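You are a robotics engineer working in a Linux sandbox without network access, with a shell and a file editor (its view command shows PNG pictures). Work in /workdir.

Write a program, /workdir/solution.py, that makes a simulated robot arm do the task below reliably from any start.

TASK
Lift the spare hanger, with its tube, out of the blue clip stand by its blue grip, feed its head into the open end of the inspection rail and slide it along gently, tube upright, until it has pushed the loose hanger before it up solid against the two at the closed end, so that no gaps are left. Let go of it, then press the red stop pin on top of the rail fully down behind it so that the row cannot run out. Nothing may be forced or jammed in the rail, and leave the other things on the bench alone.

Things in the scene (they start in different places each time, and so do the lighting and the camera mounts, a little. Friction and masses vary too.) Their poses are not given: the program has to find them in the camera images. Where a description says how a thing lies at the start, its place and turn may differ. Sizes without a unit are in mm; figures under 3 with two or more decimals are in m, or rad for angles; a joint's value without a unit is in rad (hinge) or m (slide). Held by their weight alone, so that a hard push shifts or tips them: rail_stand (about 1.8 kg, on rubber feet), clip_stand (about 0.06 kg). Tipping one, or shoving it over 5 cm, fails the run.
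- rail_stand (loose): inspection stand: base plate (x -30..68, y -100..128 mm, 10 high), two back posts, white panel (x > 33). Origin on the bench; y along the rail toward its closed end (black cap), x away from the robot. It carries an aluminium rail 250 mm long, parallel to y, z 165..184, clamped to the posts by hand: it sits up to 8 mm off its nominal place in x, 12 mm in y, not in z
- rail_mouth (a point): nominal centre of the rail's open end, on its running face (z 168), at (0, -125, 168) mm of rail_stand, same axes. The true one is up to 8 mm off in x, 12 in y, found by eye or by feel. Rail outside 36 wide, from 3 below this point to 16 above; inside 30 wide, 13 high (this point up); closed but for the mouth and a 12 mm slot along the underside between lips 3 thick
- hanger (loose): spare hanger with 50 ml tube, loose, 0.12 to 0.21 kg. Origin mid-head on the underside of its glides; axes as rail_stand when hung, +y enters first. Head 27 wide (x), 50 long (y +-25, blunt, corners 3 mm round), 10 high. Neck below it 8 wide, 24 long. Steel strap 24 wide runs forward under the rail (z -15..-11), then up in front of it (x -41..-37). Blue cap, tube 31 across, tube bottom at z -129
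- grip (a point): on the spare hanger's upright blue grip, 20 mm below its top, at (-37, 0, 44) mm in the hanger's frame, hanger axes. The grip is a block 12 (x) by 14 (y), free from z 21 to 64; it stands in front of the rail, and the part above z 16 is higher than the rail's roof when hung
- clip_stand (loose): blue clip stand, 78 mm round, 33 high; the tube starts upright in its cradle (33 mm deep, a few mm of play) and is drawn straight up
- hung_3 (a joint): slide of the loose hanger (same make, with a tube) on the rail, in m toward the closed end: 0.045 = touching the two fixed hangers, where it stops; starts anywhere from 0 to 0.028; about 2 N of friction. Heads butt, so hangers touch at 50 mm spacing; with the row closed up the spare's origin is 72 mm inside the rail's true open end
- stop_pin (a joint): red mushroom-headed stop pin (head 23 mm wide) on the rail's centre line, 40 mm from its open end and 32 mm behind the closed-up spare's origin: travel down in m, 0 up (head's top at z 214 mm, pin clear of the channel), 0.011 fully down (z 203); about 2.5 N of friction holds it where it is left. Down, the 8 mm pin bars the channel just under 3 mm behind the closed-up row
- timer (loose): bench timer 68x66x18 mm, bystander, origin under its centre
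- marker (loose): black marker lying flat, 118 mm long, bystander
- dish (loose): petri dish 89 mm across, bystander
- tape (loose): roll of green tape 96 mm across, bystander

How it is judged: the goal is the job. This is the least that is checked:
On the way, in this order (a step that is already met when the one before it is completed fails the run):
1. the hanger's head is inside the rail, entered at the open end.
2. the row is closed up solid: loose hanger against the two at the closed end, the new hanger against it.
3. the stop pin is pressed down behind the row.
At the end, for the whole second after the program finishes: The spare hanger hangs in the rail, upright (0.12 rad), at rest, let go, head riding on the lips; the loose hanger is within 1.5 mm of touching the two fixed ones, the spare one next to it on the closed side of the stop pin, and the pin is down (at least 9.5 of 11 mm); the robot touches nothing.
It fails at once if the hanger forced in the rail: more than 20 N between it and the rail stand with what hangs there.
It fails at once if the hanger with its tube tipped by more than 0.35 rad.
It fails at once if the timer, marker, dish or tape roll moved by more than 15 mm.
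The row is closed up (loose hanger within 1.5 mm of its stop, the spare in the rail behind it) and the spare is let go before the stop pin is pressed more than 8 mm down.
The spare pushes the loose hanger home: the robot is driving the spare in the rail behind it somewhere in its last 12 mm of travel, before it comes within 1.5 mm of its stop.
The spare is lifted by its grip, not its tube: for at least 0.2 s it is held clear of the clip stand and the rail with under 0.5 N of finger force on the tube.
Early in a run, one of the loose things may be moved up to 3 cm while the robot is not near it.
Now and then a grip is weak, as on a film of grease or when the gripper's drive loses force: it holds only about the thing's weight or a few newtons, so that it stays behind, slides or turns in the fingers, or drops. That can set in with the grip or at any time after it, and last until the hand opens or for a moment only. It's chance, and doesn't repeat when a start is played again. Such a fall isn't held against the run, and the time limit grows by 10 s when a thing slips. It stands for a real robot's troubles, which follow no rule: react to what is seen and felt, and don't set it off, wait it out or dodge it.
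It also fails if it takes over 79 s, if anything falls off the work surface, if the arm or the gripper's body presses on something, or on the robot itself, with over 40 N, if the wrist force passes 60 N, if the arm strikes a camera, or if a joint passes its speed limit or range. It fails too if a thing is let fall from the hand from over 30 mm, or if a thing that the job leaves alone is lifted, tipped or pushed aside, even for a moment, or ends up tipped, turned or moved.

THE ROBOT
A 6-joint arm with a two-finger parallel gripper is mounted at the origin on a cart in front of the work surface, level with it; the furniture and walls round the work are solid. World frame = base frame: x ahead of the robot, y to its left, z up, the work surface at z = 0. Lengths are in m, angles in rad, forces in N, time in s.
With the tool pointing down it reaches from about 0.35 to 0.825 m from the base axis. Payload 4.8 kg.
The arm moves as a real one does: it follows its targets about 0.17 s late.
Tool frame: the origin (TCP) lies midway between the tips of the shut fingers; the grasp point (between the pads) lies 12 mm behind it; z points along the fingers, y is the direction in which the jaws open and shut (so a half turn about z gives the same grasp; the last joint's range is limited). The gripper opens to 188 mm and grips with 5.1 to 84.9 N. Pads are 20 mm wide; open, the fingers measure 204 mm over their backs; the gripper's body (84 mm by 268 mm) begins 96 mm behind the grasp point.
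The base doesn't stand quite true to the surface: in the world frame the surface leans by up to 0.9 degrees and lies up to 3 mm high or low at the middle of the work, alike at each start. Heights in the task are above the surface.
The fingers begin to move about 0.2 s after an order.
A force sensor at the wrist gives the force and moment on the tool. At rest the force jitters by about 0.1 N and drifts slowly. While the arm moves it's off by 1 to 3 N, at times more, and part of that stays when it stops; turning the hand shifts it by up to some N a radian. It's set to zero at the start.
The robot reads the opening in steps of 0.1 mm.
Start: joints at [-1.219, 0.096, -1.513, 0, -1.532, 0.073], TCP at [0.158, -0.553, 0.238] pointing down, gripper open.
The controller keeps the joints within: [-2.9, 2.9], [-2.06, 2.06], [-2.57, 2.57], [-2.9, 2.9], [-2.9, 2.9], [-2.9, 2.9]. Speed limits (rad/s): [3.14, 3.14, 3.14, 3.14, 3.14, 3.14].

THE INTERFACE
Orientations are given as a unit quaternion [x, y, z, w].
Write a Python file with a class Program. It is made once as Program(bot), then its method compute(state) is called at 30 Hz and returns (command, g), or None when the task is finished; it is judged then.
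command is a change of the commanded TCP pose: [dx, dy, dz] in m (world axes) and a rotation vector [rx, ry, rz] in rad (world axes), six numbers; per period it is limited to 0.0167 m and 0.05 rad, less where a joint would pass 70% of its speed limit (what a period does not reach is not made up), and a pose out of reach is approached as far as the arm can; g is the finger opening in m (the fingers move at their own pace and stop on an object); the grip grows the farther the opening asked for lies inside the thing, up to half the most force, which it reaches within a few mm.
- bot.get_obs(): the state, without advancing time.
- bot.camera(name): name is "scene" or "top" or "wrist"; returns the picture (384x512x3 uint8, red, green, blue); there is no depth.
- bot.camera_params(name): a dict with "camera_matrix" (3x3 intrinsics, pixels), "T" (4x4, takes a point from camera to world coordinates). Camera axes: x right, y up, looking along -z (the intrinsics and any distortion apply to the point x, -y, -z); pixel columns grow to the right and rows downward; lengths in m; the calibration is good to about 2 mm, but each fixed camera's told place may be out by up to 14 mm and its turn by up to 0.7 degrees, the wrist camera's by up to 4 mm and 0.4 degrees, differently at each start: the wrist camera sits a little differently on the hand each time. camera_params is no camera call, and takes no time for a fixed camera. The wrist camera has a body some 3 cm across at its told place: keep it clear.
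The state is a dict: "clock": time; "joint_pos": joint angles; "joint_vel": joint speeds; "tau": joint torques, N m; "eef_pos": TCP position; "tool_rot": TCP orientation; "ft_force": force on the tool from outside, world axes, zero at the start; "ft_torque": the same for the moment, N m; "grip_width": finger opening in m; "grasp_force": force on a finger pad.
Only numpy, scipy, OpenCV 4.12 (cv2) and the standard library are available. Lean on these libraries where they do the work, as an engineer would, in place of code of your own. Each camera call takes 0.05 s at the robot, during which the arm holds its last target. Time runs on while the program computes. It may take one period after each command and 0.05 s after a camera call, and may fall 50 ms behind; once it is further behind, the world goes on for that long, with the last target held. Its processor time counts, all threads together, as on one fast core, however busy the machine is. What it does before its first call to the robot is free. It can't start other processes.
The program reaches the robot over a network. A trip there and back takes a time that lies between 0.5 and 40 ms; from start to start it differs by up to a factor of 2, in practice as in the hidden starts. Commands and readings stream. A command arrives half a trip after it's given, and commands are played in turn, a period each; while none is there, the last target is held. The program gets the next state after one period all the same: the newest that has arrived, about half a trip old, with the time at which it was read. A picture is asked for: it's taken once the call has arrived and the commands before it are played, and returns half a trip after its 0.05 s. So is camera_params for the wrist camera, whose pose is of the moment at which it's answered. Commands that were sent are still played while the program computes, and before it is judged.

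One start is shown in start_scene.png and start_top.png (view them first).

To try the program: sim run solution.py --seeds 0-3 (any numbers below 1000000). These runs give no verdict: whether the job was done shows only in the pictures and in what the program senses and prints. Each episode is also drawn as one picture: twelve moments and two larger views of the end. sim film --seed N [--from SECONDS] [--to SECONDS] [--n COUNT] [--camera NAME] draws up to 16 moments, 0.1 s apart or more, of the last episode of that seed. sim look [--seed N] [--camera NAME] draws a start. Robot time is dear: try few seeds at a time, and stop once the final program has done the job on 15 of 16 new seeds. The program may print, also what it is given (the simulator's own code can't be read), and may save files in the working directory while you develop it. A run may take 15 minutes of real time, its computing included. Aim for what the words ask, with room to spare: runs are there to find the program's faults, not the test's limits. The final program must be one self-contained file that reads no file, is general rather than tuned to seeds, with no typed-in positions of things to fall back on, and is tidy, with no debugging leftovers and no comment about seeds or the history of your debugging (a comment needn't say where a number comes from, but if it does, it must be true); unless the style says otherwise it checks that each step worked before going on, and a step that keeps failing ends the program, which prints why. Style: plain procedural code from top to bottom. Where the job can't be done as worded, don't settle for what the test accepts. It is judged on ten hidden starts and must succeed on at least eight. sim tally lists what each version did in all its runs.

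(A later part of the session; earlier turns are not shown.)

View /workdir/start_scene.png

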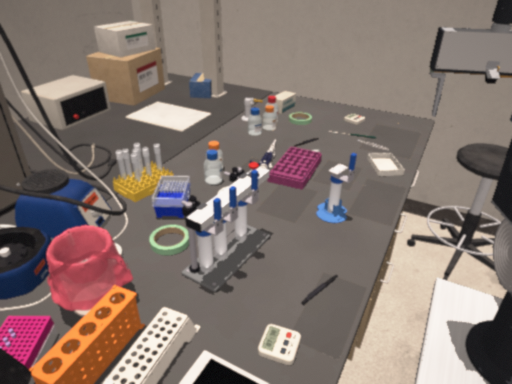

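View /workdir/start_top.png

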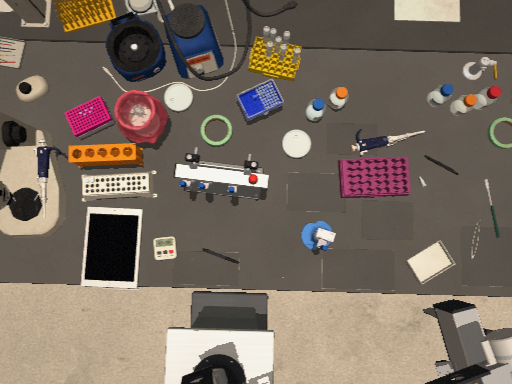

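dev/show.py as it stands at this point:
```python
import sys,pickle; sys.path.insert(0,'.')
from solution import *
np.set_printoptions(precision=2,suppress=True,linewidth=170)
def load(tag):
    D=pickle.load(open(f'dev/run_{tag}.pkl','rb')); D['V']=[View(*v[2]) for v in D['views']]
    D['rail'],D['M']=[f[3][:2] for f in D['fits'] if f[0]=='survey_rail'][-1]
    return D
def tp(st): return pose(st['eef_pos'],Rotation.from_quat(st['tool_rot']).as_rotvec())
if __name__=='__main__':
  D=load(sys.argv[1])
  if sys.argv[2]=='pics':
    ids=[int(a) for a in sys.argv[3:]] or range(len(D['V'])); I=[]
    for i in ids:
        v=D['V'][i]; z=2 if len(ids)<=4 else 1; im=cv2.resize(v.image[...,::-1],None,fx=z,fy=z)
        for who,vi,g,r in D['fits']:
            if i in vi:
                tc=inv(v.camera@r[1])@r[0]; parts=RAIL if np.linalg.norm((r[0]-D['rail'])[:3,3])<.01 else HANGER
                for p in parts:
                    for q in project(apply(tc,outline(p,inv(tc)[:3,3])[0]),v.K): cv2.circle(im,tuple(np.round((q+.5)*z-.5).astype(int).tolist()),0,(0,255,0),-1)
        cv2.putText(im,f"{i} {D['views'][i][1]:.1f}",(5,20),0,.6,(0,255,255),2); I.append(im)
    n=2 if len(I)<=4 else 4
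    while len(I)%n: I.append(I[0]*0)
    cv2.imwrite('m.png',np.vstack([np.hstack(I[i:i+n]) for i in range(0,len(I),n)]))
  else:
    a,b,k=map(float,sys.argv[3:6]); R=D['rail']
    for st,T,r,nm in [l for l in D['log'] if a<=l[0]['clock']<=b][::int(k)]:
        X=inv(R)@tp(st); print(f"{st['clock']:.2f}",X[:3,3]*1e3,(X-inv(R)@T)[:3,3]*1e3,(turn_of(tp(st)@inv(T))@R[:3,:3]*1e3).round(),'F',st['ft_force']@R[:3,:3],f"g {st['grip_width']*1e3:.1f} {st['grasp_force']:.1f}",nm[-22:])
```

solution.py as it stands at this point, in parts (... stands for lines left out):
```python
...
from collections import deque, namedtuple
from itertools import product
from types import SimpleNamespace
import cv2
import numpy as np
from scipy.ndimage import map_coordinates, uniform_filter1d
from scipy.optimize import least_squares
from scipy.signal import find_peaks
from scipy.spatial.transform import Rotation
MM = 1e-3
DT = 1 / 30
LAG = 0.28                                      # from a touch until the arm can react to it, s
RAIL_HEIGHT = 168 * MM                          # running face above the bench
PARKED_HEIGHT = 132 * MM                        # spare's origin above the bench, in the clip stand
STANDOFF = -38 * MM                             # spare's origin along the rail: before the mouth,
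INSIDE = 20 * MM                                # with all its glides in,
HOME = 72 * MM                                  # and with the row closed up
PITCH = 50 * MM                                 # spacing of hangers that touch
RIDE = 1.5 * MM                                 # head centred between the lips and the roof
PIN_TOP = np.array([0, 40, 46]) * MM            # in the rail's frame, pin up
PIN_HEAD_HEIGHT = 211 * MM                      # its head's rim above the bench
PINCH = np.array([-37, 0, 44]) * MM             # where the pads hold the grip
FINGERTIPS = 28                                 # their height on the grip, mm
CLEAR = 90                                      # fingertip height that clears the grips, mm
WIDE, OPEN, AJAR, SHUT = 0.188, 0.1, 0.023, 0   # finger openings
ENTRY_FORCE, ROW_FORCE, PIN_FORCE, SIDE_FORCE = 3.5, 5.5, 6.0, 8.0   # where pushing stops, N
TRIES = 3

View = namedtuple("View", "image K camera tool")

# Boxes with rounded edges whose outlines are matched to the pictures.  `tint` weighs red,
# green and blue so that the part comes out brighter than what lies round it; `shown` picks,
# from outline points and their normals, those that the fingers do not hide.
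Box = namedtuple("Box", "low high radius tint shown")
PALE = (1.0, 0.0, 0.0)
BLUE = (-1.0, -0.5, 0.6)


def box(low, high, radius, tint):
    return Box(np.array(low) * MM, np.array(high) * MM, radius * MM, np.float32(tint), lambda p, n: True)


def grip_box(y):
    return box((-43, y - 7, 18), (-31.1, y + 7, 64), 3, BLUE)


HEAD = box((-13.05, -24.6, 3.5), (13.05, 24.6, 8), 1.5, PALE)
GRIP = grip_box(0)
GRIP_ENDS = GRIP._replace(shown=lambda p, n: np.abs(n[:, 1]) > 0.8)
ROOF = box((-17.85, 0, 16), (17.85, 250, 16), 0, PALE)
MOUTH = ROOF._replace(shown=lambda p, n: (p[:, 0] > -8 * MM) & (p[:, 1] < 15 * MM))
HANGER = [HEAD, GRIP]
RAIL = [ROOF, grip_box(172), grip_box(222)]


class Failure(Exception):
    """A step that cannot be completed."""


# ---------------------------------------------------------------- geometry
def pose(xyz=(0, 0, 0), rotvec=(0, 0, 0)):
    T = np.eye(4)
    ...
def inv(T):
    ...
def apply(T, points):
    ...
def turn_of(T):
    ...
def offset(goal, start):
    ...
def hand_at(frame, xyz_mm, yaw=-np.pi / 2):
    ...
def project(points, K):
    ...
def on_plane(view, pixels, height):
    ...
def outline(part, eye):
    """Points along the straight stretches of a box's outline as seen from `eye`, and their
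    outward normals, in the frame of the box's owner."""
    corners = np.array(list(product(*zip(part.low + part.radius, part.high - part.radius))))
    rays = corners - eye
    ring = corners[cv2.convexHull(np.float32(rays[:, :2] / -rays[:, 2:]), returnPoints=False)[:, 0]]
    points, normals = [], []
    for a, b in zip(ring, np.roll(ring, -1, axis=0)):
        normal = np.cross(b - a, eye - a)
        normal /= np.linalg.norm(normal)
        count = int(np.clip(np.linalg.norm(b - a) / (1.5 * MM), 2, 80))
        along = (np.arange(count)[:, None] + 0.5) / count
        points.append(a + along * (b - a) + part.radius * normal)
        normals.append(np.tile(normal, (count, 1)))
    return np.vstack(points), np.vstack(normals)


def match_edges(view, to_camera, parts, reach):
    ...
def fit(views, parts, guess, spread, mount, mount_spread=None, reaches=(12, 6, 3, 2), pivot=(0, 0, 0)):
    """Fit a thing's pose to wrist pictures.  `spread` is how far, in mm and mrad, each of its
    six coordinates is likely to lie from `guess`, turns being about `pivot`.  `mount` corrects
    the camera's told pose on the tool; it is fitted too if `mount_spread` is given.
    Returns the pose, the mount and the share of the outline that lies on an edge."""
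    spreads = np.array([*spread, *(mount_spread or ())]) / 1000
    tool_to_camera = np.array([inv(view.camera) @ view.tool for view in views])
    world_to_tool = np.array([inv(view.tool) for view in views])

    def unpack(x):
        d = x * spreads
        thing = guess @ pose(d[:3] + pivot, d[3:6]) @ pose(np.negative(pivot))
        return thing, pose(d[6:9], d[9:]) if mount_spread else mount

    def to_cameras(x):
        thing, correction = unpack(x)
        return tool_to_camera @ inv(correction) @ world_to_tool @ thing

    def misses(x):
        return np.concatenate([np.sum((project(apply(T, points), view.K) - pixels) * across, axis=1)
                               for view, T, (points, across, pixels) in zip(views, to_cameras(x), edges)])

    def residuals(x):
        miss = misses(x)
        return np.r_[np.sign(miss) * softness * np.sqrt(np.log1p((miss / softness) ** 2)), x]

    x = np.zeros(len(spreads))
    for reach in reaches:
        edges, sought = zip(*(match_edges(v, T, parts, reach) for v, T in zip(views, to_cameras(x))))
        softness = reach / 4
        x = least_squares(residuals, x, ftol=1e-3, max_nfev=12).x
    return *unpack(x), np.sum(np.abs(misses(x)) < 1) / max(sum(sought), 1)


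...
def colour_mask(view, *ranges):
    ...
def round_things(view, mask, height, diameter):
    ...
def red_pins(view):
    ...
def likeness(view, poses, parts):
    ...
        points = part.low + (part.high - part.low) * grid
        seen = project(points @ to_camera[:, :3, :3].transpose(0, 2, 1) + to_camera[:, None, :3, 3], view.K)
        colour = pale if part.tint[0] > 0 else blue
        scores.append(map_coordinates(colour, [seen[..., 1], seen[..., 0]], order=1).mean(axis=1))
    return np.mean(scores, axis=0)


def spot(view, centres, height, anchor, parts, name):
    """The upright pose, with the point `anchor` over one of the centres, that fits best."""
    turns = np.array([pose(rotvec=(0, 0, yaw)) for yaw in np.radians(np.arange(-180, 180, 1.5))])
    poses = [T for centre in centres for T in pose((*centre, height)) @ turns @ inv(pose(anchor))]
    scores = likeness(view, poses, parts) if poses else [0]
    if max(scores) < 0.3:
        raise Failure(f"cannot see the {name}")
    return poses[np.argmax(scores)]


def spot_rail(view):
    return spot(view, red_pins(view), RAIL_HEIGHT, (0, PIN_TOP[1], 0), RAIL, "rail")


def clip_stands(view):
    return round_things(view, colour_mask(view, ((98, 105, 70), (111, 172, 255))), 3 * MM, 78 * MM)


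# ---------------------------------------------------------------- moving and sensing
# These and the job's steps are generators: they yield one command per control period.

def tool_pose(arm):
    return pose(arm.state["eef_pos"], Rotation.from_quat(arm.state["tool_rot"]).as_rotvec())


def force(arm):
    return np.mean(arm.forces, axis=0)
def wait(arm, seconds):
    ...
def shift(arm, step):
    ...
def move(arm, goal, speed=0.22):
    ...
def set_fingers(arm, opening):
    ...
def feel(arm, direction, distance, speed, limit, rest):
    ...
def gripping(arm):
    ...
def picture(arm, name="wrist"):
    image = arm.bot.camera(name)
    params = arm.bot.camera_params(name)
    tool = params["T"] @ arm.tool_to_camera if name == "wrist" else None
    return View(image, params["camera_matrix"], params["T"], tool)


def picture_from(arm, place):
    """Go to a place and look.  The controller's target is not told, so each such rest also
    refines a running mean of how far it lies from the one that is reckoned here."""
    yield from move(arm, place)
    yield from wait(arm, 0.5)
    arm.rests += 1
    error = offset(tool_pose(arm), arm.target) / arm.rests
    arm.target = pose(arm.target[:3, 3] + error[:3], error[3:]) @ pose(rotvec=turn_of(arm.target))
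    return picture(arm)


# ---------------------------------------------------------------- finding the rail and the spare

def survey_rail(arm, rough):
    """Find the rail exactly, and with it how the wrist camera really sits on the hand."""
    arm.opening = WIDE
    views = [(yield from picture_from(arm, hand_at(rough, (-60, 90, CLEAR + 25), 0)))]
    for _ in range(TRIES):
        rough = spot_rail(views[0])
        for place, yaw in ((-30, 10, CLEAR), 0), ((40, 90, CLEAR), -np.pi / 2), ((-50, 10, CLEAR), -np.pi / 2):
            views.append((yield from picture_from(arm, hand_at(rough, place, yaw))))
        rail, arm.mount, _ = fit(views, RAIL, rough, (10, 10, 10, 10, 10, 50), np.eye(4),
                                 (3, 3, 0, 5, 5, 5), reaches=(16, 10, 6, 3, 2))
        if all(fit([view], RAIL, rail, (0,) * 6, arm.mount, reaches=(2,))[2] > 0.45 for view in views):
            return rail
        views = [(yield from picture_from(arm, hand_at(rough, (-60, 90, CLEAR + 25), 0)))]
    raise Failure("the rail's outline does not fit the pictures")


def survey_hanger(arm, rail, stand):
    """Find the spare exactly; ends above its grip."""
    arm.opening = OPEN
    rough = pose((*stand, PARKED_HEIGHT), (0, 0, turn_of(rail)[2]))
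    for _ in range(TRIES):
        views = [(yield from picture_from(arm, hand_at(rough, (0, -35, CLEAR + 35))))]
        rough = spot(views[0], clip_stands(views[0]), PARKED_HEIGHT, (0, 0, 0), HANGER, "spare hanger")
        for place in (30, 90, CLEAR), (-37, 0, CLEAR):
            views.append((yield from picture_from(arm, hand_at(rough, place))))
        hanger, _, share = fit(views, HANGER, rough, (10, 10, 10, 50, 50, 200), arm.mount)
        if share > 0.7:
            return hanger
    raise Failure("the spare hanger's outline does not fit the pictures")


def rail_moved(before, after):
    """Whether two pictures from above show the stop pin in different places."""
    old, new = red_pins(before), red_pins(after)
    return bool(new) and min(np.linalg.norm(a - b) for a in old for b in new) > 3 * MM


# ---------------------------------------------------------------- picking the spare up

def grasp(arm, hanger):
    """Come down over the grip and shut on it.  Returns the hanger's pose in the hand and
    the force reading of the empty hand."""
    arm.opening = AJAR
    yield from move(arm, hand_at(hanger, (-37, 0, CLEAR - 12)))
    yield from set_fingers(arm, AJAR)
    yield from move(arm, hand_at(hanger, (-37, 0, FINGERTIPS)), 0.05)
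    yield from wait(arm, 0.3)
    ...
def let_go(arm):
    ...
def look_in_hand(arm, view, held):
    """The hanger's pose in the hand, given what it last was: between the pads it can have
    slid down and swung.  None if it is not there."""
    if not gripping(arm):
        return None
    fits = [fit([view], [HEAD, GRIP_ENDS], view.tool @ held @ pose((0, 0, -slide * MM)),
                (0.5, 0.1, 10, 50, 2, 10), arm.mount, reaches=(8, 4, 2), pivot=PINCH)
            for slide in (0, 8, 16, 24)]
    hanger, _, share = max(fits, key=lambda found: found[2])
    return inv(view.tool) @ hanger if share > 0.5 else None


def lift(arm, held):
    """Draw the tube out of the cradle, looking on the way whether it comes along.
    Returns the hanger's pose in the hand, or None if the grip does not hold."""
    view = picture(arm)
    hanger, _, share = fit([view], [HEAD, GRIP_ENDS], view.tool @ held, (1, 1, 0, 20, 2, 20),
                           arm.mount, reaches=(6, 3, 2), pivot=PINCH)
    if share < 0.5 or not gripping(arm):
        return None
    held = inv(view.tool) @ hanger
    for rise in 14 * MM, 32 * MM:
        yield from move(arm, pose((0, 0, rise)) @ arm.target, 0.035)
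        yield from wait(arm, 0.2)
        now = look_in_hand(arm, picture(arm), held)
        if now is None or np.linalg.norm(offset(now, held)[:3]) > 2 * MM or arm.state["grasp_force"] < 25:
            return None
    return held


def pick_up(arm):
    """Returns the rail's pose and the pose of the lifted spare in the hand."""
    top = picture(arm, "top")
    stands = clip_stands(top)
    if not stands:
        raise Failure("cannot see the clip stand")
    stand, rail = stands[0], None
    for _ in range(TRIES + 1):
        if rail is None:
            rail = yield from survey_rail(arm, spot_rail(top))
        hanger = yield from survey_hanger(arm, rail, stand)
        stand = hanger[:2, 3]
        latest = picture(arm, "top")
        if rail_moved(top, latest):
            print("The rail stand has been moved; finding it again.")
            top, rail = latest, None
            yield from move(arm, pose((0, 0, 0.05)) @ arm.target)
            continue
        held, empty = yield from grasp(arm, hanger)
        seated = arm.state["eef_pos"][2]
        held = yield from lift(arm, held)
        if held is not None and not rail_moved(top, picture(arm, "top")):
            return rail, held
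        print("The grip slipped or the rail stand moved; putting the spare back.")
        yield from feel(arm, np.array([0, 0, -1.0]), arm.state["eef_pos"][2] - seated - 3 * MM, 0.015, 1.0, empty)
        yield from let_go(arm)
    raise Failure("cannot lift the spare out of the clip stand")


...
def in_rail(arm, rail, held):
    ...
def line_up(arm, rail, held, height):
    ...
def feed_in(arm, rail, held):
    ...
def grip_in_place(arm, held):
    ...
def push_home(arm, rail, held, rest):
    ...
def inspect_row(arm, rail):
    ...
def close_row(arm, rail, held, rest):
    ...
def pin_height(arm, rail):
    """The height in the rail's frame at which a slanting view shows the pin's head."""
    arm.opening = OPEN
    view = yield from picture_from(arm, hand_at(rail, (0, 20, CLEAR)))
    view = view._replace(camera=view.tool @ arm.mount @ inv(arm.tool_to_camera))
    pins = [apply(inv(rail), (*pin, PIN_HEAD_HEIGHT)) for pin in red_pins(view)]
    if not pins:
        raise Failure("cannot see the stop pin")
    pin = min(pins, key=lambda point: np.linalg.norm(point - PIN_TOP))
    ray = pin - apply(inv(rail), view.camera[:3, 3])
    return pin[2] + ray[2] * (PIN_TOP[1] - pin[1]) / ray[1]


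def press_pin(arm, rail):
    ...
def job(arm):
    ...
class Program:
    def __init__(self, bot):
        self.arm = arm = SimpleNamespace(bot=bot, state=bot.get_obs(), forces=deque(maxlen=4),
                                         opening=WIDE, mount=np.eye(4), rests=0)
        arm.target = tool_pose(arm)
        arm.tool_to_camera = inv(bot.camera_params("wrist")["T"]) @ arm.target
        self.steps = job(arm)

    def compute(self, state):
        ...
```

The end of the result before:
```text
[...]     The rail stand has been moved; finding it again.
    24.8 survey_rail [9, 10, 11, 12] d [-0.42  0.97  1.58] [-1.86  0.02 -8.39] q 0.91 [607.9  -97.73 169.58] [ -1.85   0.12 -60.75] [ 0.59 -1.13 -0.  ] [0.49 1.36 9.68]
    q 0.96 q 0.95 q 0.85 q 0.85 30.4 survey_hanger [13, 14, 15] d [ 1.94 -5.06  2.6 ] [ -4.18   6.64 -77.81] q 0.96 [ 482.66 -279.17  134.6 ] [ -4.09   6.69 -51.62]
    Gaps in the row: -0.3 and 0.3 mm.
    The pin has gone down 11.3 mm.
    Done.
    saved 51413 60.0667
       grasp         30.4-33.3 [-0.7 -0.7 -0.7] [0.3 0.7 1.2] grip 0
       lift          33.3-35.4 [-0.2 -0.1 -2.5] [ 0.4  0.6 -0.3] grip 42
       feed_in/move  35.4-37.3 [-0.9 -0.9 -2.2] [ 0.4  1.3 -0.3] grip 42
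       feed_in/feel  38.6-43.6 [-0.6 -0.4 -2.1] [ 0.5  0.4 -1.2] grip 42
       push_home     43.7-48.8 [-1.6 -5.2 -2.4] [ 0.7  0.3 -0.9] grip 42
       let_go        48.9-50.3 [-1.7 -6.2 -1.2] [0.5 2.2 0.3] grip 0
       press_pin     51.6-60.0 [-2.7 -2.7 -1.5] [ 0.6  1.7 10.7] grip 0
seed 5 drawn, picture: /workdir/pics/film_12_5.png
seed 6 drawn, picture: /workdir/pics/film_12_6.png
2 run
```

```bash
cd /workdir; python3 -c "
import sys; sys.path.insert(0,'dev')
from show import *
for t in 546,98360,51413:
  D=load(t)
  for v,w in zip(D['V'],D['views']):
    if w[0]=='top': print(t,w[1],np.array(red_pins(v))*1e3,np.array(clip_stands(v))*1e3)
  for who,ids,g,r in D['fits']:
    if len(ids)==1: d=inv(g)@r[0]; print(who,ids,d[:3,3]*1e3,turn_of(d)*1e3,round(r[2],2))
D=load(546);E=load(98360)
cv2.imwrite('m2.png',cv2.resize(np.hstack([E['V'][-1].image,E['V'][-2].image])[...,::-1],None,fx=1.5,fy=1.5))
"; python3 dev/show.py 546 pics 5 7 17 18;  python3 dev/show.py 546 log 30.6 34 3
```

View /workdir/m.png

View /workdir/m2.png

```text
546 0.0167 [[ 585.78 -143.18]] [[ 505.39 -247.78]]
546 14.5667 [[ 588.38 -160.72]] []
546 28.3917 [[ 588.38 -160.72]] []
546 39.3917 [[ 588.38 -160.72]] []
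546 50.375 [[ 588.38 -160.72]] []
lift [17] [-0.06 -0.28  0.01] [ 0.01 -0.16 -6.89] 0.95
look_in_hand [18] [-0.27 -0.83  1.96] [-18.46   0.12  -0.52] 0.89
look_in_hand [18] [-0.25 -0.74  9.76] [-16.59   0.09  -0.48] 0.89
look_in_hand [18] [-0.23 -0.68 17.6 ] [-15.14   0.07  -0.43] 0.89
look_in_hand [18] [-0.29 -1.47 25.83] [-32.21   0.12  -1.26] 0.56
lift [23] [-0.02 -0.08  0.01] [ 1.72 -0.2  -7.16] 0.95
look_in_hand [24] [-0.3  -0.87  2.04] [-20.43   0.08   0.74] 0.9
look_in_hand [24] [-0.28 -0.82  9.91] [-19.24   0.07   0.73] 0.91
look_in_hand [24] [-0.33 -1.   18.31] [-23.44   0.11   0.9 ] 0.91
look_in_hand [24] [-0.34 -1.43 25.81] [-33.26   0.15   1.09] 0.54
lift [29] [-0.07 -0.13  0.01] [ 1.17 -0.19 -6.46] 0.95
look_in_hand [30] [-0.32 -1.02  2.32] [-23.4    0.1    0.35] 0.89
look_in_hand [30] [-0.3  -0.96 10.19] [-22.12   0.09   0.33] 0.89
look_in_hand [30] [-0.34 -1.1  18.51] [-25.52   0.12   0.51] 0.89
look_in_hand [30] [-0.34 -1.56 26.25] [-34.85   0.15  -0.53] 0.56
98360 0.0167 [[565.62 -20.75]] [[ 398.13 -224.92]]
98360 15.3 [[588.05 -30.54]] []
98360 30.6833 [[588.05 -30.53]] []
98360 35.6917 [[588.05 -30.53]] []
lift [17] [-0.03 -0.05  0.01] [ 2.66 -0.2  -5.5 ] 0.92
look_in_hand [18] [-0.16 -0.26  0.61] [-3.46  0.01 -2.31] 0.99
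look_in_hand [18] [-0.15 -0.21  8.5 ] [-2.54 -0.01 -2.23] 0.99
look_in_hand [18] [-0.14 -0.19 16.44] [-2.16 -0.03 -2.19] 0.99
look_in_hand [18] [-0.23 -0.42 24.59] [-9.28  0.08 -0.21] 0.56
look_in_hand [19] [-0.16 -0.18  0.18] [-4.65  0.02  0.98] 0.99
look_in_hand [19] [-0.16 -0.17  8.13] [-4.7   0.02  1.46] 0.98
look_in_hand [19] [-0.16 -0.16 16.1 ] [-4.56  0.02  1.54] 0.98
look_in_hand [19] [-0.08 -1.29 23.22] [-30.57  -0.06   1.81] 0.6
look_in_hand [21] [-0.09 -0.17  0.26] [-2.09 -0.01 -1.81] 0.95
look_in_hand [21] [-0.09 -0.16  8.23] [-1.92 -0.02 -1.77] 0.95
look_in_hand [21] [-0.08 -0.15 16.2 ] [-1.81 -0.03 -1.65] 0.95
look_in_hand [21] [-0.11  0.24 24.23] [ 4.67 -0.03  1.04] 0.61
line_up [21] [-0.16  0.02 -0.  ] [ 0. -0.  0.] 0.91
grip_in_place [22] [0.  0.7 0. ] [12.16  0.    0.  ] 1.0
grip_in_place [23] [0.   0.67 0.  ] [11.01 -0.    0.  ] 1.0
grip_in_place [24] [0.   0.52 0.  ] [ 8.85 -0.   -0.  ] 1.0
grip_in_place [25] [0.   0.51 0.  ] [8.17 0.   0.  ] 1.0
grip_in_place [26] [0.   0.51 0.  ] [8.4 0.  0. ] 1.0
grip_in_place [27] [-0.    0.51  0.  ] [8.38 0.   0.  ] 1.0
51413 0.025 [[585.53 -60.15]] [[ 482.74 -281.21]]
51413 15.4 [[608.83 -62.35]] []
51413 30.425 [[608.83 -62.35]] []
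51413 35.4333 [[608.83 -62.35]] []
lift [17] [-0.04 -0.2  -0.  ] [ 1.57  0.08 -4.55] 0.95
look_in_hand [18] [-0.01  0.06 -0.12] [1.01 0.1  0.07] 0.96
look_in_hand [18] [-0.01  0.07  7.86] [1.1  0.1  0.13] 0.96
look_in_hand [18] [-0.    0.07 15.84] [1.13 0.09 0.22] 0.96
look_in_hand [18] [ 0.4  -5.12 21.02] [-109.55   -0.29   -8.11] 0.61
look_in_hand [19] [-0.03  0.03 -0.12] [-0.18  0.1   0.92] 0.95
look_in_hand [19] [-0.03  0.04  7.86] [-0.09  0.09  0.95] 0.95
look_in_hand [19] [-0.03  0.05 15.85] [-0.01  0.09  1.02] 0.95
look_in_hand [19] [ 0.37 -5.1  21.07] [-108.81   -0.29   -8.36] 0.59
look_in_hand [21] [ 0.06  0.11 -0.21] [ 4.6   0.13 -3.32] 0.85
look_in_hand [21] [0.06 0.11 7.76] [ 4.74  0.13 -3.38] 0.87
look_in_hand [21] [ 0.31  0.95 13.69] [22.06 -0.16 -0.68] 0.79
look_in_hand [21] [ 0.38 -5.09 20.81] [-109.4    -0.19   -7.81] 0.57
line_up [21] [-0.18  0.19  0.  ] [0. 0. 0.] 1.0
grip_in_place [22] [0.   0.77 0.  ] [13.44  0.    0.  ] 1.0
grip_in_place [23] [0.   0.74 0.  ] [13.11 -0.   -0.  ] 1.0
grip_in_place [24] [0.   0.74 0.  ] [12.98  0.   -0.  ] 1.0
grip_in_place [25] [0.   0.77 0.  ] [13.59 -0.   -0.  ] 1.0
grip_in_place [26] [0.   0.77 0.  ] [13.65 -0.    0.  ] 1.0
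grip_in_place [27] [0.   0.69 0.  ] [12.05  0.    0.  ] 1.0
inspect_row [28] [-0.35 -0.27  0.  ] [0. 0. 0.] 1.0
inspect_row [28] [0.43 1.44 0.  ] [0. 0. 0.] 1.0
inspect_row [28] [0.43 3.74 0.  ] [0. 0. 0.] 1.0
30.60 [-88.8  -80.59  -5.09] [0.03 0.26 1.76] [0. 0. 0.] F [ 0.17 -0.02 -0.16] g 23.0 0.0 pick_up/grasp/wait
30.70 [-88.69 -80.61  -6.25] [0.14 0.23 0.6 ] [-0. -0.  0.] F [-0.15  0.28  0.09] g 23.0 0.0 pick_up/grasp/wait
30.80 [-88.62 -80.62  -6.59] [0.2  0.22 0.26] [-0. -0.  0.] F [-0.08  0.23  0.16] g 23.0 0.0 pick_up/grasp/wait
30.90 [-88.63 -80.62  -6.7 ] [0.2  0.23 0.15] [-0. -0.  1.] F [0.   0.17 0.37] g 23.0 0.0 grasp/set_fingers/wait
31.00 [-88.64 -80.63  -6.77] [0.18 0.22 0.08] [-0. -0.  0.] F [-0.06  0.13  0.43] g 23.0 0.0 grasp/set_fingers/wait
31.10 [-88.66 -80.6   -6.81] [0.17 0.25 0.04] [-0. -0.  1.] F [-0.06  0.16  0.49] g 20.3 0.0 grasp/set_fingers/wait
31.20 [-88.75 -80.7   -6.86] [ 0.07  0.15 -0.01] [-0.  0.  1.] F [-0.11  0.23 -0.29] g 11.8 42.4 grasp/set_fingers/wait
31.30 [-88.77 -80.69  -6.87] [ 0.06  0.15 -0.02] [-0.  0.  1.] F [ 0.04  0.29 -0.31] g 11.8 42.4 grasp/set_fingers/wait
31.52 [-88.75 -80.68  -6.85] [ 0.08  0.16 -0.  ] [-0.  0.  1.] F [ 0.09  0.25 -0.37] g 11.8 42.4 pick_up/lift/move
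31.62 [-88.76 -80.69  -6.87] [ 0.07  0.16 -0.02] [-0.  0.  1.] F [ 0.06  0.19 -0.33] g 11.8 42.4 pick_up/lift/move
31.72 [-88.77 -80.7   -6.88] [ 0.06  0.15 -0.03] [-0.  0.  1.] F [ 0.2   0.29 -0.54] g 11.8 42.4 pick_up/lift/move
31.82 [-89.03 -80.59  -6.21] [-0.2   0.25  0.64] [0. 1. 1.] F [ 0.79  0.5  -2.76] g 11.8 42.4 pick_up/lift/move
31.92 [-90.32 -80.43  -1.76] [-1.45  0.44 -8.91] [1. 7. 1.] F [-0.23  0.14 -1.85] g 11.8 42.4 pick_up/lift/wait
32.02 [-90.28 -80.46   2.2 ] [-1.41  0.41 -4.95] [1. 7. 1.] F [-0.24  0.47 -0.96] g 11.8 42.4 pick_up/lift/wait
32.32 [-89.1  -80.66   6.37] [-0.24  0.21  0.22] [-0.  2.  1.] F [ 0.1   0.04 -1.93] g 11.8 42.4 pick_up/feel/shift
32.42 [-89.   -80.7    6.66] [-0.14  0.17  2.01] [-0.  1.  1.] F [-0.15  0.28 -1.56] g 11.8 42.4 pick_up/feel/shift
32.52 [-89.03 -80.68   6.65] [-0.17  0.19  3.5 ] [-0.  1.  1.] F [-0.17  0.33 -1.81] g 11.8 42.4 pick_up/feel/shift
32.62 [-88.94 -80.7    6.65] [-0.09  0.16  5.  ] [-0.  1.  1.] F [-0.72  0.28 -1.51] g 11.8 42.5 pick_up/feel/shift
32.72 [-87.4  -80.98   6.63] [ 1.45 -0.13  6.48] [-1. -3.  1.] F [ 0.49  0.32 -0.69] g 11.8 42.4 pick_up/feel/shift
32.82 [-87.6  -80.93   4.85] [ 1.24 -0.08  6.2 ] [-1. -4.  1.] F [-0.25 -0.03 -1.22] g 11.8 42.4 pick_up/feel/shift
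32.92 [-87.96 -80.85   3.  ] [ 0.88 -0.    5.85] [-1. -3.  1.] F [-0.26  0.12 -1.6 ] g 11.8 42.4 pick_up/feel/shift
33.02 [-88.18 -80.79   1.36] [0.65 0.06 5.71] [-1. -4.  1.] F [-0.31  0.06 -1.55] g 11.8 42.4 pick_up/feel/shift
33.12 [-88.25 -80.79  -0.23] [0.58 0.06 5.62] [-1. -4.  1.] F [ 0.21  0.66 -1.05] g 11.8 42.4 pick_up/feel/shift
33.22 [-88.52 -80.74  -2.62] [0.31 0.11 4.73] [-1. -2.  1.] F [ 0.53  0.64 -1.53] g 11.8 42.4 pick_up/feel/shift
33.32 [-88.59 -80.73  -4.67] [0.24 0.11 3.18] [-1. -1.  1.] F [ 0.37  0.36 -1.56] g 11.8 42.4 et_go/set_fingers/wait
33.42 [-88.69 -80.67  -6.48] [0.14 0.17 1.37] [-0. -1.  1.] F [ 0.09  0.15 -1.66] g 11.8 42.4 et_go/set_fingers/wait
33.52 [-88.64 -80.76  -6.85] [0.18 0.08 1.  ] [-1. -0.  1.] F [-0.71  0.37  0.92] g 11.8 42.4 et_go/set_fingers/wait
33.62 [-88.25 -80.82  -7.26] [0.57 0.03 0.59] [-1. -1.  1.] F [ 0.13  0.31 -0.2 ] g 20.9 0.0 et_go/set_fingers/wait
33.72 [-88.45 -80.99  -7.51] [ 0.37 -0.15  0.34] [-1. -1.  0.] F [ 0.1   0.19 -0.1 ] g 22.8 0.0 et_go/set_fingers/wait
33.82 [-88.56 -81.07  -7.67] [ 0.26 -0.23  0.18] [-0. -1.  0.] F [0.25 0.22 0.07] g 23.0 0.0 et_go/set_fingers/wait
33.92 [-88.6  -81.07  -7.76] [ 0.22 -0.23  0.09] [-0. -1.  0.] F [0.03 0.08 0.16] g 23.0 0.0 pick_up/let_go/move
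```

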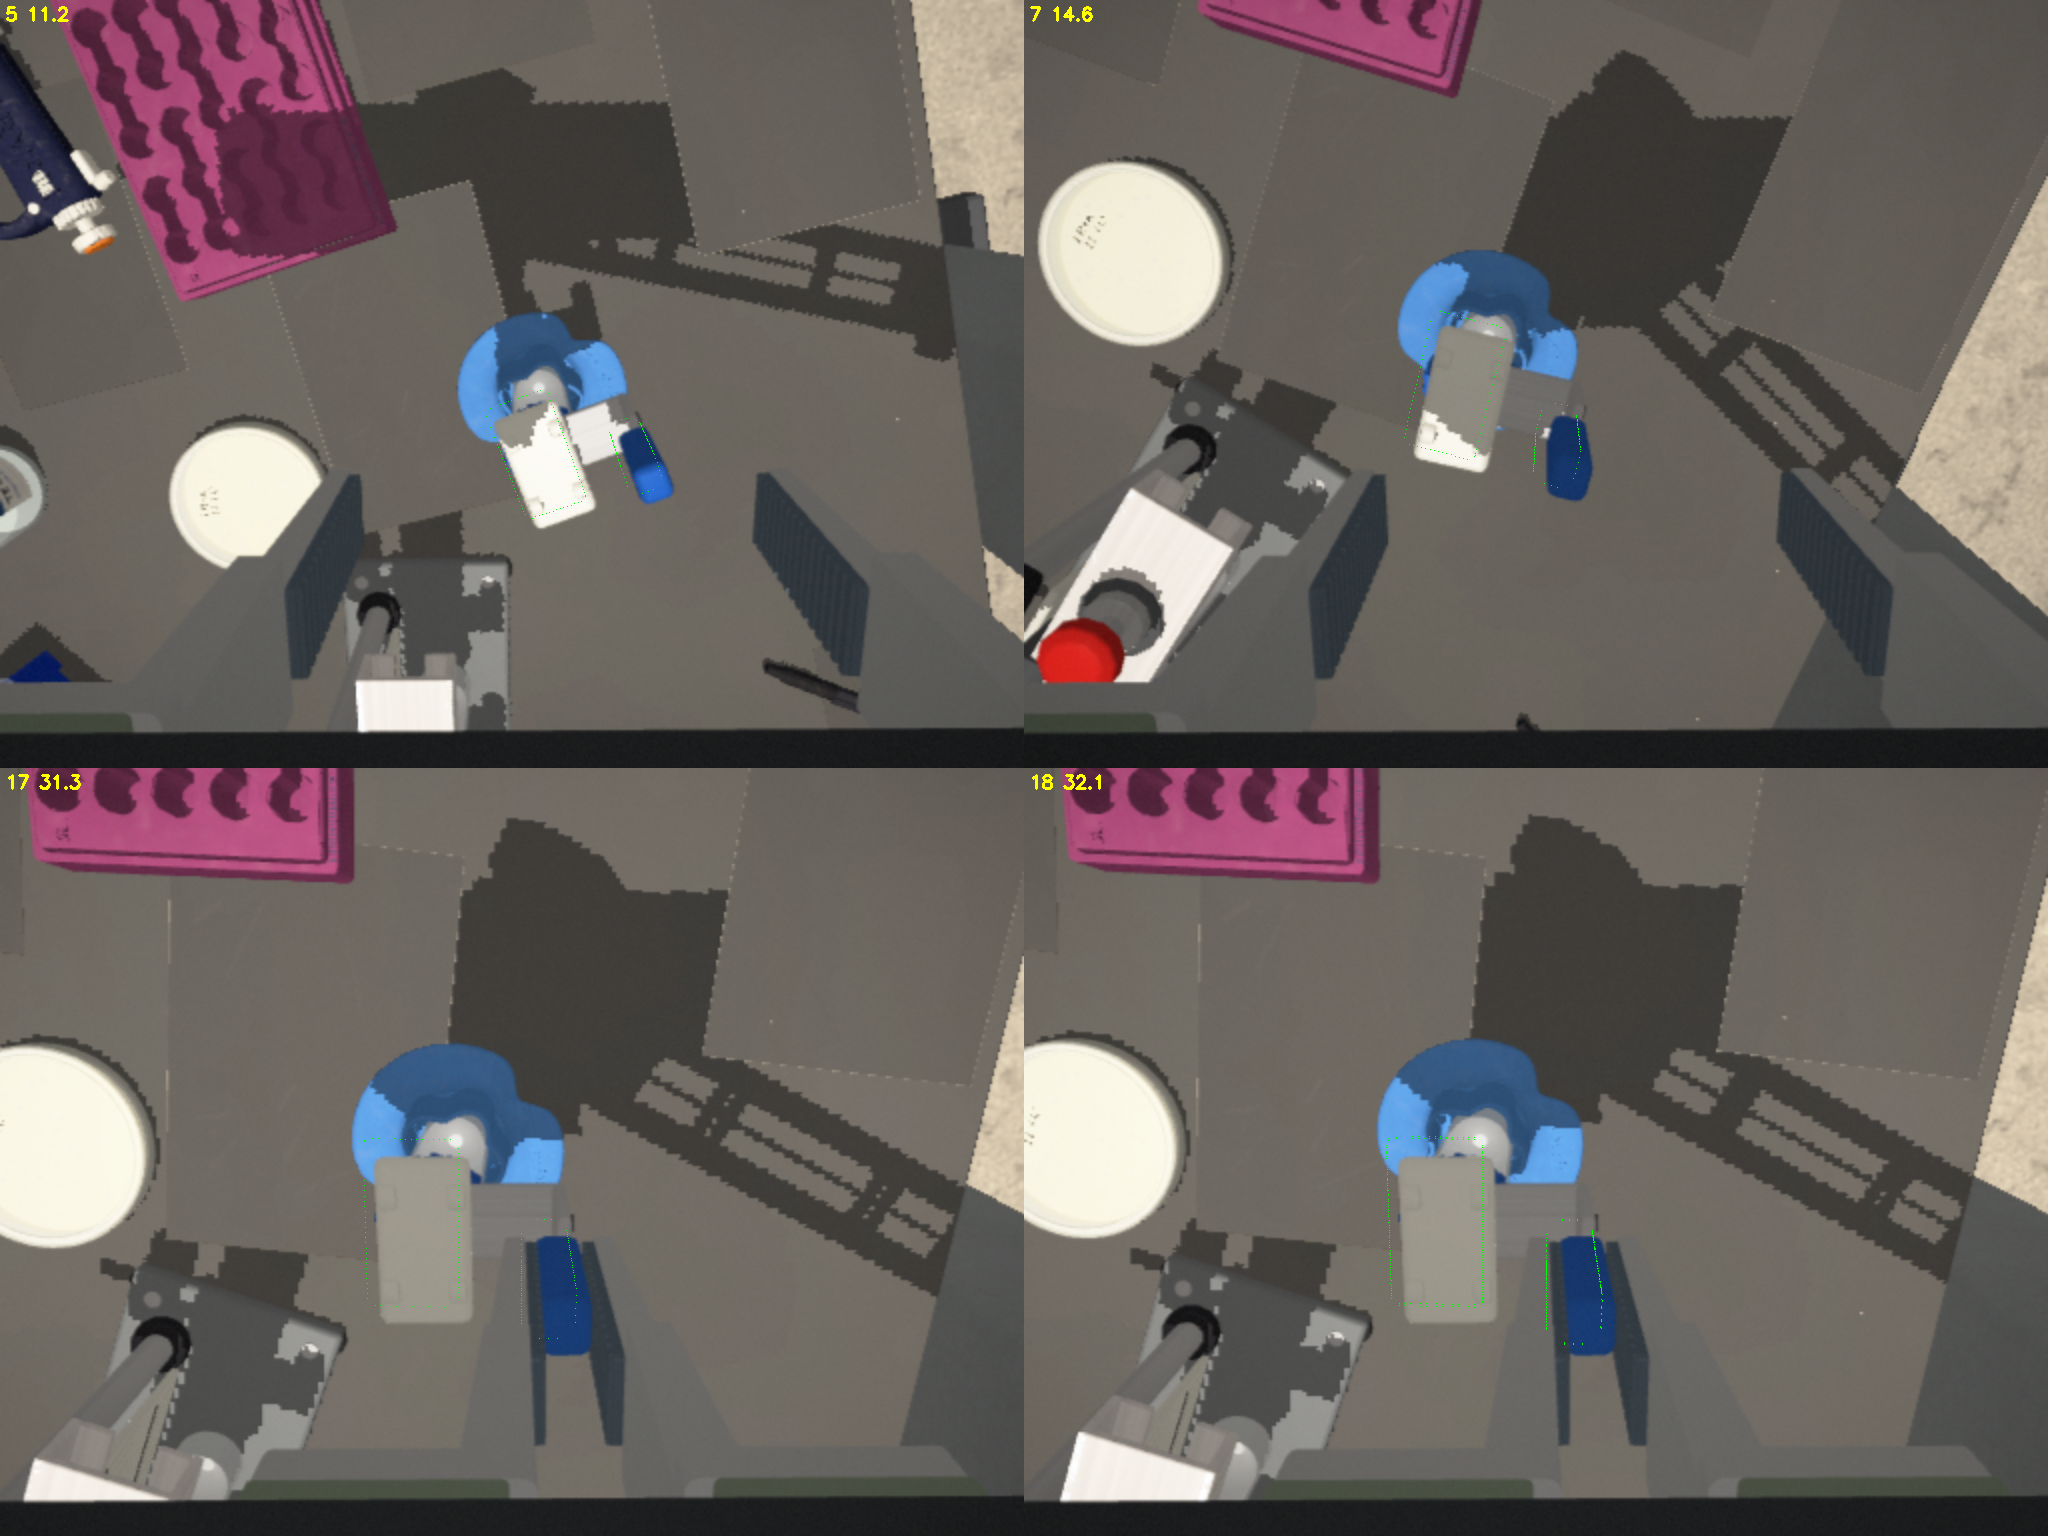

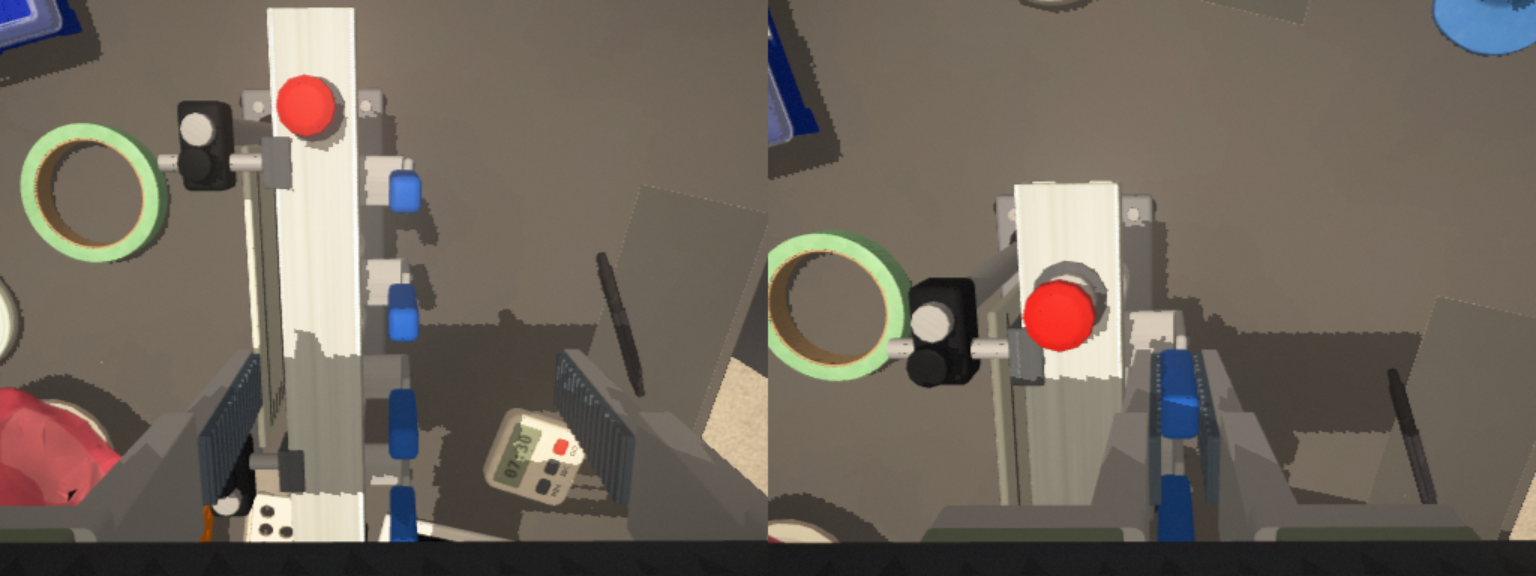

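```bash
cd /workdir; python3 - <<'E'
s=open('solution.py').read()
def rep(a,b):
    global s
    assert a in s,a
    s=s.replace(a,b)
def between(a,b,t):
    global s
    s=s[:s.index(a)]+t+s[s.index(b):]
rep('''round it; `shown` picks,
# from outline points and their normals, those that the fingers do not hide.''','''round it; `spacing` is
# that of the outline's points; `shown` picks, by point and normal, those the fingers don't hide.''')
rep('radius tint shown','radius tint spacing shown')
rep('np.float32(tint), lambda p, n: True)','np.float32(tint),\n               1.5 * MM, lambda p, n: True)')
rep('GRIP._replace(shown=','GRIP._replace(spacing=0.2 * MM, shown=')
rep('(1.5 * MM), 2, 80','part.spacing, 2, 80')
rep('HANGER = [HEAD, GRIP]\n','HANGER = [HEAD, GRIP]\nIN_HAND = [HEAD._replace(spacing=3 * MM), GRIP_ENDS]\n')
rep('[HEAD, GRIP_ENDS]','IN_HAND')
rep('''`mount` corrects
    the camera's told pose on the tool; it is fitted too if `mount_spread` is given.
    Returns the pose, the mount and the share of the outline that lies on an edge."""''','''`mount` is the
    camera's pose on the tool; it is fitted too if `mount_spread` is given.  Returns the pose,
    the mount and the share of the outline that lies on an edge in the worst of the pictures."""''')
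rep("    tool_to_camera = np.array([inv(view.camera) @ view.tool for view in views])\n","")
rep("pose(d[6:9], d[9:]) if","pose(d[6:9], d[9:]) @ mount if")
rep('''        thing, correction = unpack(x)
        return tool_to_camera @ inv(correction) @ world_to_tool @ thing''','''        thing, camera = unpack(x)
        return inv(camera) @ world_to_tool @ thing''')
between("    def misses","        return np.r_[np.sign",'''    def misses(x):
        return [np.sum((project(apply(T, points), view.K) - pixels) * across, axis=1)
                for view, T, (points, across, pixels) in zip(views, to_cameras(x), edges)]

    def residuals(x):
        miss = np.concatenate(misses(x))
''')
rep("np.sum(np.abs(misses(x)) < 1) / max(sum(sought), 1)","min(np.sum(np.abs(miss) < 1.25) / max(n, 1) for miss, n in zip(misses(x), sought))")
rep('''

# ---------------------------------------------------------------- moving''','''

def spot_hanger(view):
    play = np.array(list(product(range(-9, 10, 3), repeat=2))) * MM
    centres = [centre for stand in clip_stands(view) for centre in stand + play]
    return spot(view, centres, PARKED_HEIGHT, (0, 0, 0), HANGER, "spare hanger")


# ---------------------------------------------------------------- moving''')
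between("def spot(","def spot_rail",'''def spot(view, centres, height, anchor, parts, name):
    """The upright pose, with the point `anchor` over one of the centres, that fits best."""
    turns = np.array([pose(rotvec=(0, 0, yaw)) for yaw in np.radians(np.arange(-180, 180, 2))])
    poses = [T for centre in centres for T in pose((*centre, height)) @ turns @ inv(pose(anchor))]
    scores = likeness(view, poses, parts) if poses else [0]
    if max(scores) < 0.3:
        raise Failure(f"cannot see the {name}")
    return poses[np.argmax(scores)]


''')
between('''    tool = params["T"] @ arm.tool_to''',"def picture_from",'''    if name != "wrist":
        return View(image, params["camera_matrix"], params["T"], None)
    tool = params["T"] @ inv(arm.told_mount)
    return View(image, params["camera_matrix"], tool @ arm.mount, tool)


''')
between("def survey_rail","def rail_moved",'''def survey_rail(arm, rough):
    """Find the rail exactly, and with it how the wrist camera really sits on the hand."""
    arm.opening = WIDE
    for _ in range(TRIES):
        views = [(yield from picture_from(arm, hand_at(rough, (30, 110, CLEAR + 10))))]
        rough = spot_rail(views[0])
        for place in (hand_at(rough, (-60, 90, CLEAR + 20), yaw=0), hand_at(rough, (-30, 10, CLEAR), yaw=0),
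                      hand_at(rough, (-50, 10, CLEAR))):
            views.append((yield from picture_from(arm, place)))
        rail, mount, share = fit(views, RAIL, rough, (10, 10, 10, 10, 10, 50), arm.mount,
                                 (3, 3, 0, 5, 5, 5), reaches=(16, 10, 6, 3, 2))
        if share > 0.45:
            arm.mount = mount
            return rail
    raise Failure("the rail's outline does not fit the pictures")


def view_hanger(arm, near):
    """Pictures of the spare from three sides."""
    arm.opening = WIDE
    views = [(yield from picture_from(arm, hand_at(near, (0, -35, CLEAR + 40))))]
    rough = spot_hanger(views[0])
    for place in (-70, 60, CLEAR + 10), (30, 90, CLEAR + 35):
        views.append((yield from picture_from(arm, hand_at(rough, place))))
    return views


def survey_hanger(arm, views):
    """Find the spare exactly from earlier pictures and one more from above its grip; if they
    disagree it has moved, and the earlier ones are replaced."""
    for _ in range(TRIES):
        rough = spot_hanger(views[0]._replace(camera=views[0].tool @ arm.mount))
        last = yield from picture_from(arm, hand_at(rough, (-37, 0, CLEAR + 10)))
        hanger, _, share = fit([*views, last], HANGER, rough, (10, 10, 10, 50, 50, 200), arm.mount,
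                               reaches=(12, 8, 5, 3, 2))
        if share > 0.6:
            return hanger
        views[:] = yield from view_hanger(arm, rough)
    raise Failure("the spare hanger's outline does not fit the pictures")


''')
between("    stand, rail = stands[0], None","        held, empty = yield",'''    views = yield from view_hanger(arm, pose((*stands[0], PARKED_HEIGHT), turn_of(spot_rail(top))))
    top = picture(arm, "top")
    rail = yield from survey_rail(arm, spot_rail(top))
    for _ in range(TRIES + 1):
        hanger = yield from survey_hanger(arm, views)
        latest = picture(arm, "top")
        if rail_moved(top, latest):
            print("The rail stand has been moved; finding it again.")
            top = latest
            rail = yield from survey_rail(arm, spot_rail(top))
            continue
''')
rep("    view = view._replace(camera=view.tool @ arm.mount @ inv(arm.tool_to_camera))\n","")
rep("opening=WIDE, mount=np.eye(4), rests=0","opening=WIDE, rests=0")
rep('''arm.tool_to_camera = inv(bot.camera_params("wrist")["T"]) @ arm.target''','''arm.mount = arm.told_mount = inv(arm.target) @ bot.camera_params("wrist")["T"]''')
open('solution.py','w').write(s)
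E
sed -i 's/inv(v.camera@r\[1\])/inv(v.tool@r[1])/' dev/show.py
cat > dev/t4.py <<'E'
import sys,time; sys.path.insert(0,'dev')
from show import *
for t in 546,98360,51413,34739:
  D=load(t); V=D['V']; M=D['M']@inv(V[1].tool)@V[1].camera
  arm=SimpleNamespace(mount=M,state=dict(grip_width=.012))
  cal=lambda v:v._replace(camera=v.tool@M)
  for who,ids,g,r in D['fits']:
    v=V[ids[0]]
    if who=='survey_hanger':
        t0=time.time();H=spot_hanger(cal(v));t0=time.time()-t0
        print('rough',offset(H,r[0])*1e3,round(t0,2),fit([V[i] for i in ids],HANGER,H,(10,10,10,50,50,200),M,reaches=(12,8,5,3,2))[2])
    if who=='survey_rail': print('rail',offset(spot_rail(V[ids[2]]),r[0])*1e3)
    if who=='lift':
        h,_,q=fit([v],IN_HAND,g,(1,1,0,20,2,20),M,reaches=(6,3,2),pivot=PINCH); held=inv(v.tool)@h; done=set(); print('ref',(inv(g)@h)[:3,3]*1e3,turn_of(inv(g)@h)*1e3,q)
    if who=='look_in_hand' and ids[0] not in done:
        done.add(ids[0]); d=inv(held)@look_in_hand(arm,v,held); print('  ',ids,d[:3,3]*1e3,turn_of(d)*1e3)
  if t!=546:
    v=cal(V[28]); places=np.array([D['rail']@pose((0,y,0)) for y in np.arange(0,HOME+2.3*PITCH,MM)])
    print(find_peaks(uniform_filter1d(likeness(v,places,[GRIP]),9),height=.3,distance=40))
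E
python3 dev/t4.py
```

```text
rail [ 0.53  1.66  0.33 -0.75 -4.06 -4.59]
rough [  0.92  -0.39  -1.02  -0.7   -9.37 -18.79] 0.09 0.9135802469135802
rail [ 0.43  1.65  0.1   1.04 -3.32 -4.2 ]
rough [  0.84  -3.02  -1.15   0.13  -8.61 -18.65] 0.06 0.9074074074074074
ref [-0.06 -0.1  -0.01] [ 10.89   0.11 -18.46] 0.9716981132075472
   [18] [-0.05 -0.03 -0.01] [ 0.8   0.11 -1.77]
rough [ 0.62 -0.54 -0.65  0.18 -8.5  53.98] 0.07 0.8888888888888888
ref [-0.02  0.01 -0.  ] [  8.87   0.03 -15.07] 0.9716981132075472
   [24] [-0.07 -0.06 -0.01] [-0.03  0.07 -1.51]
rough [  0.7   -2.97  -0.69  -0.43  -8.36 -48.89] 0.07 0.8950617283950617
ref [-0.09 -0.04 -0.  ] [  8.71   0.04 -15.41] 0.9716981132075472
   [30] [-0.03 -0.03  0.01] [ 0.48  0.05 -1.38]
rail [ 4.16  2.09 -0.06  3.96 -1.8  21.24]
rough [ -1.41  -3.38  -0.55   5.19  -9.61 -97.19] 0.08 0.9382716049382716
rail [  2.72   1.45   0.13   3.54   0.13 -16.14]
rough [-0.64  1.18 -0.58  3.32 -7.79  2.82] 0.07 0.9506172839506173
ref [-0.07  0.15 -0.  ] [ 12.62   0.11 -16.6 ] 0.9811320754716981
   [18] [-0.02 -0.08 -0.  ] [ 0.13  0.12 -2.32]
   [19] [-0.07 -0.09 -0.05] [-0.24  0.21 -2.51]
   [21] [-0.01 -0.12 -0.05] [-0.6   0.11 -2.46]
(array([ 74, 125, 169]), {'peak_heights': array([0.34, 0.74, 0.98])})
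rail [ 0.61 -0.01 -1.85  2.43 -3.63 28.48]
rough [-0.25  4.23 -2.76  5.6  -9.35 91.9 ] 0.08 0.9444444444444444
rail [ 0.36 -0.02 -1.58  1.85 -0.1  25.84]
rough [-0.49  3.98 -2.6   4.27 -6.58 51.63] 0.07 0.9506172839506173
ref [-0.06  0.07 -0.01] [ 12.88   0.24 -14.73] 0.9905660377358491
   [18] [-0.02  0.04 -0.05] [ 0.87  0.2  -0.5 ]
   [19] [-0.03 -0.03 -0.06] [ 0.15  0.21 -1.34]
   [21] [ 0.04  0.01 -0.04] [ 1.37  0.15 -1.98]
(array([ 72, 121, 169]), {'peak_heights': array([0.85, 0.96, 0.98])})
rail [ 0.04  2.22  2.2   2.22 -3.28 -6.87]
rough [  0.09  -0.63   0.33  -0.98 -13.49 -24.95] 0.07 0.9382716049382716
rail [ 0.03  2.34  2.15  2.44 -4.33 -7.06]
rough [ -0.29  -0.72   0.24  -0.54 -13.35 -25.49] 0.07 0.9320987654320988
ref [ 0.23 -0.18 -0.01] [ 13.22   0.16 -14.08] 0.9528301886792453
   [18] [-0.07 -0.   -0.03] [ 0.58  0.22 -1.12]
   [19] [-0.06 -0.03 -0.04] [ 0.34  0.22 -1.59]
   [21] [ 0.03  0.06 -0.06] [ 2.07  0.14 -1.12]
(array([ 72, 121, 169]), {'peak_heights': array([0.87, 0.95, 0.98])})
```

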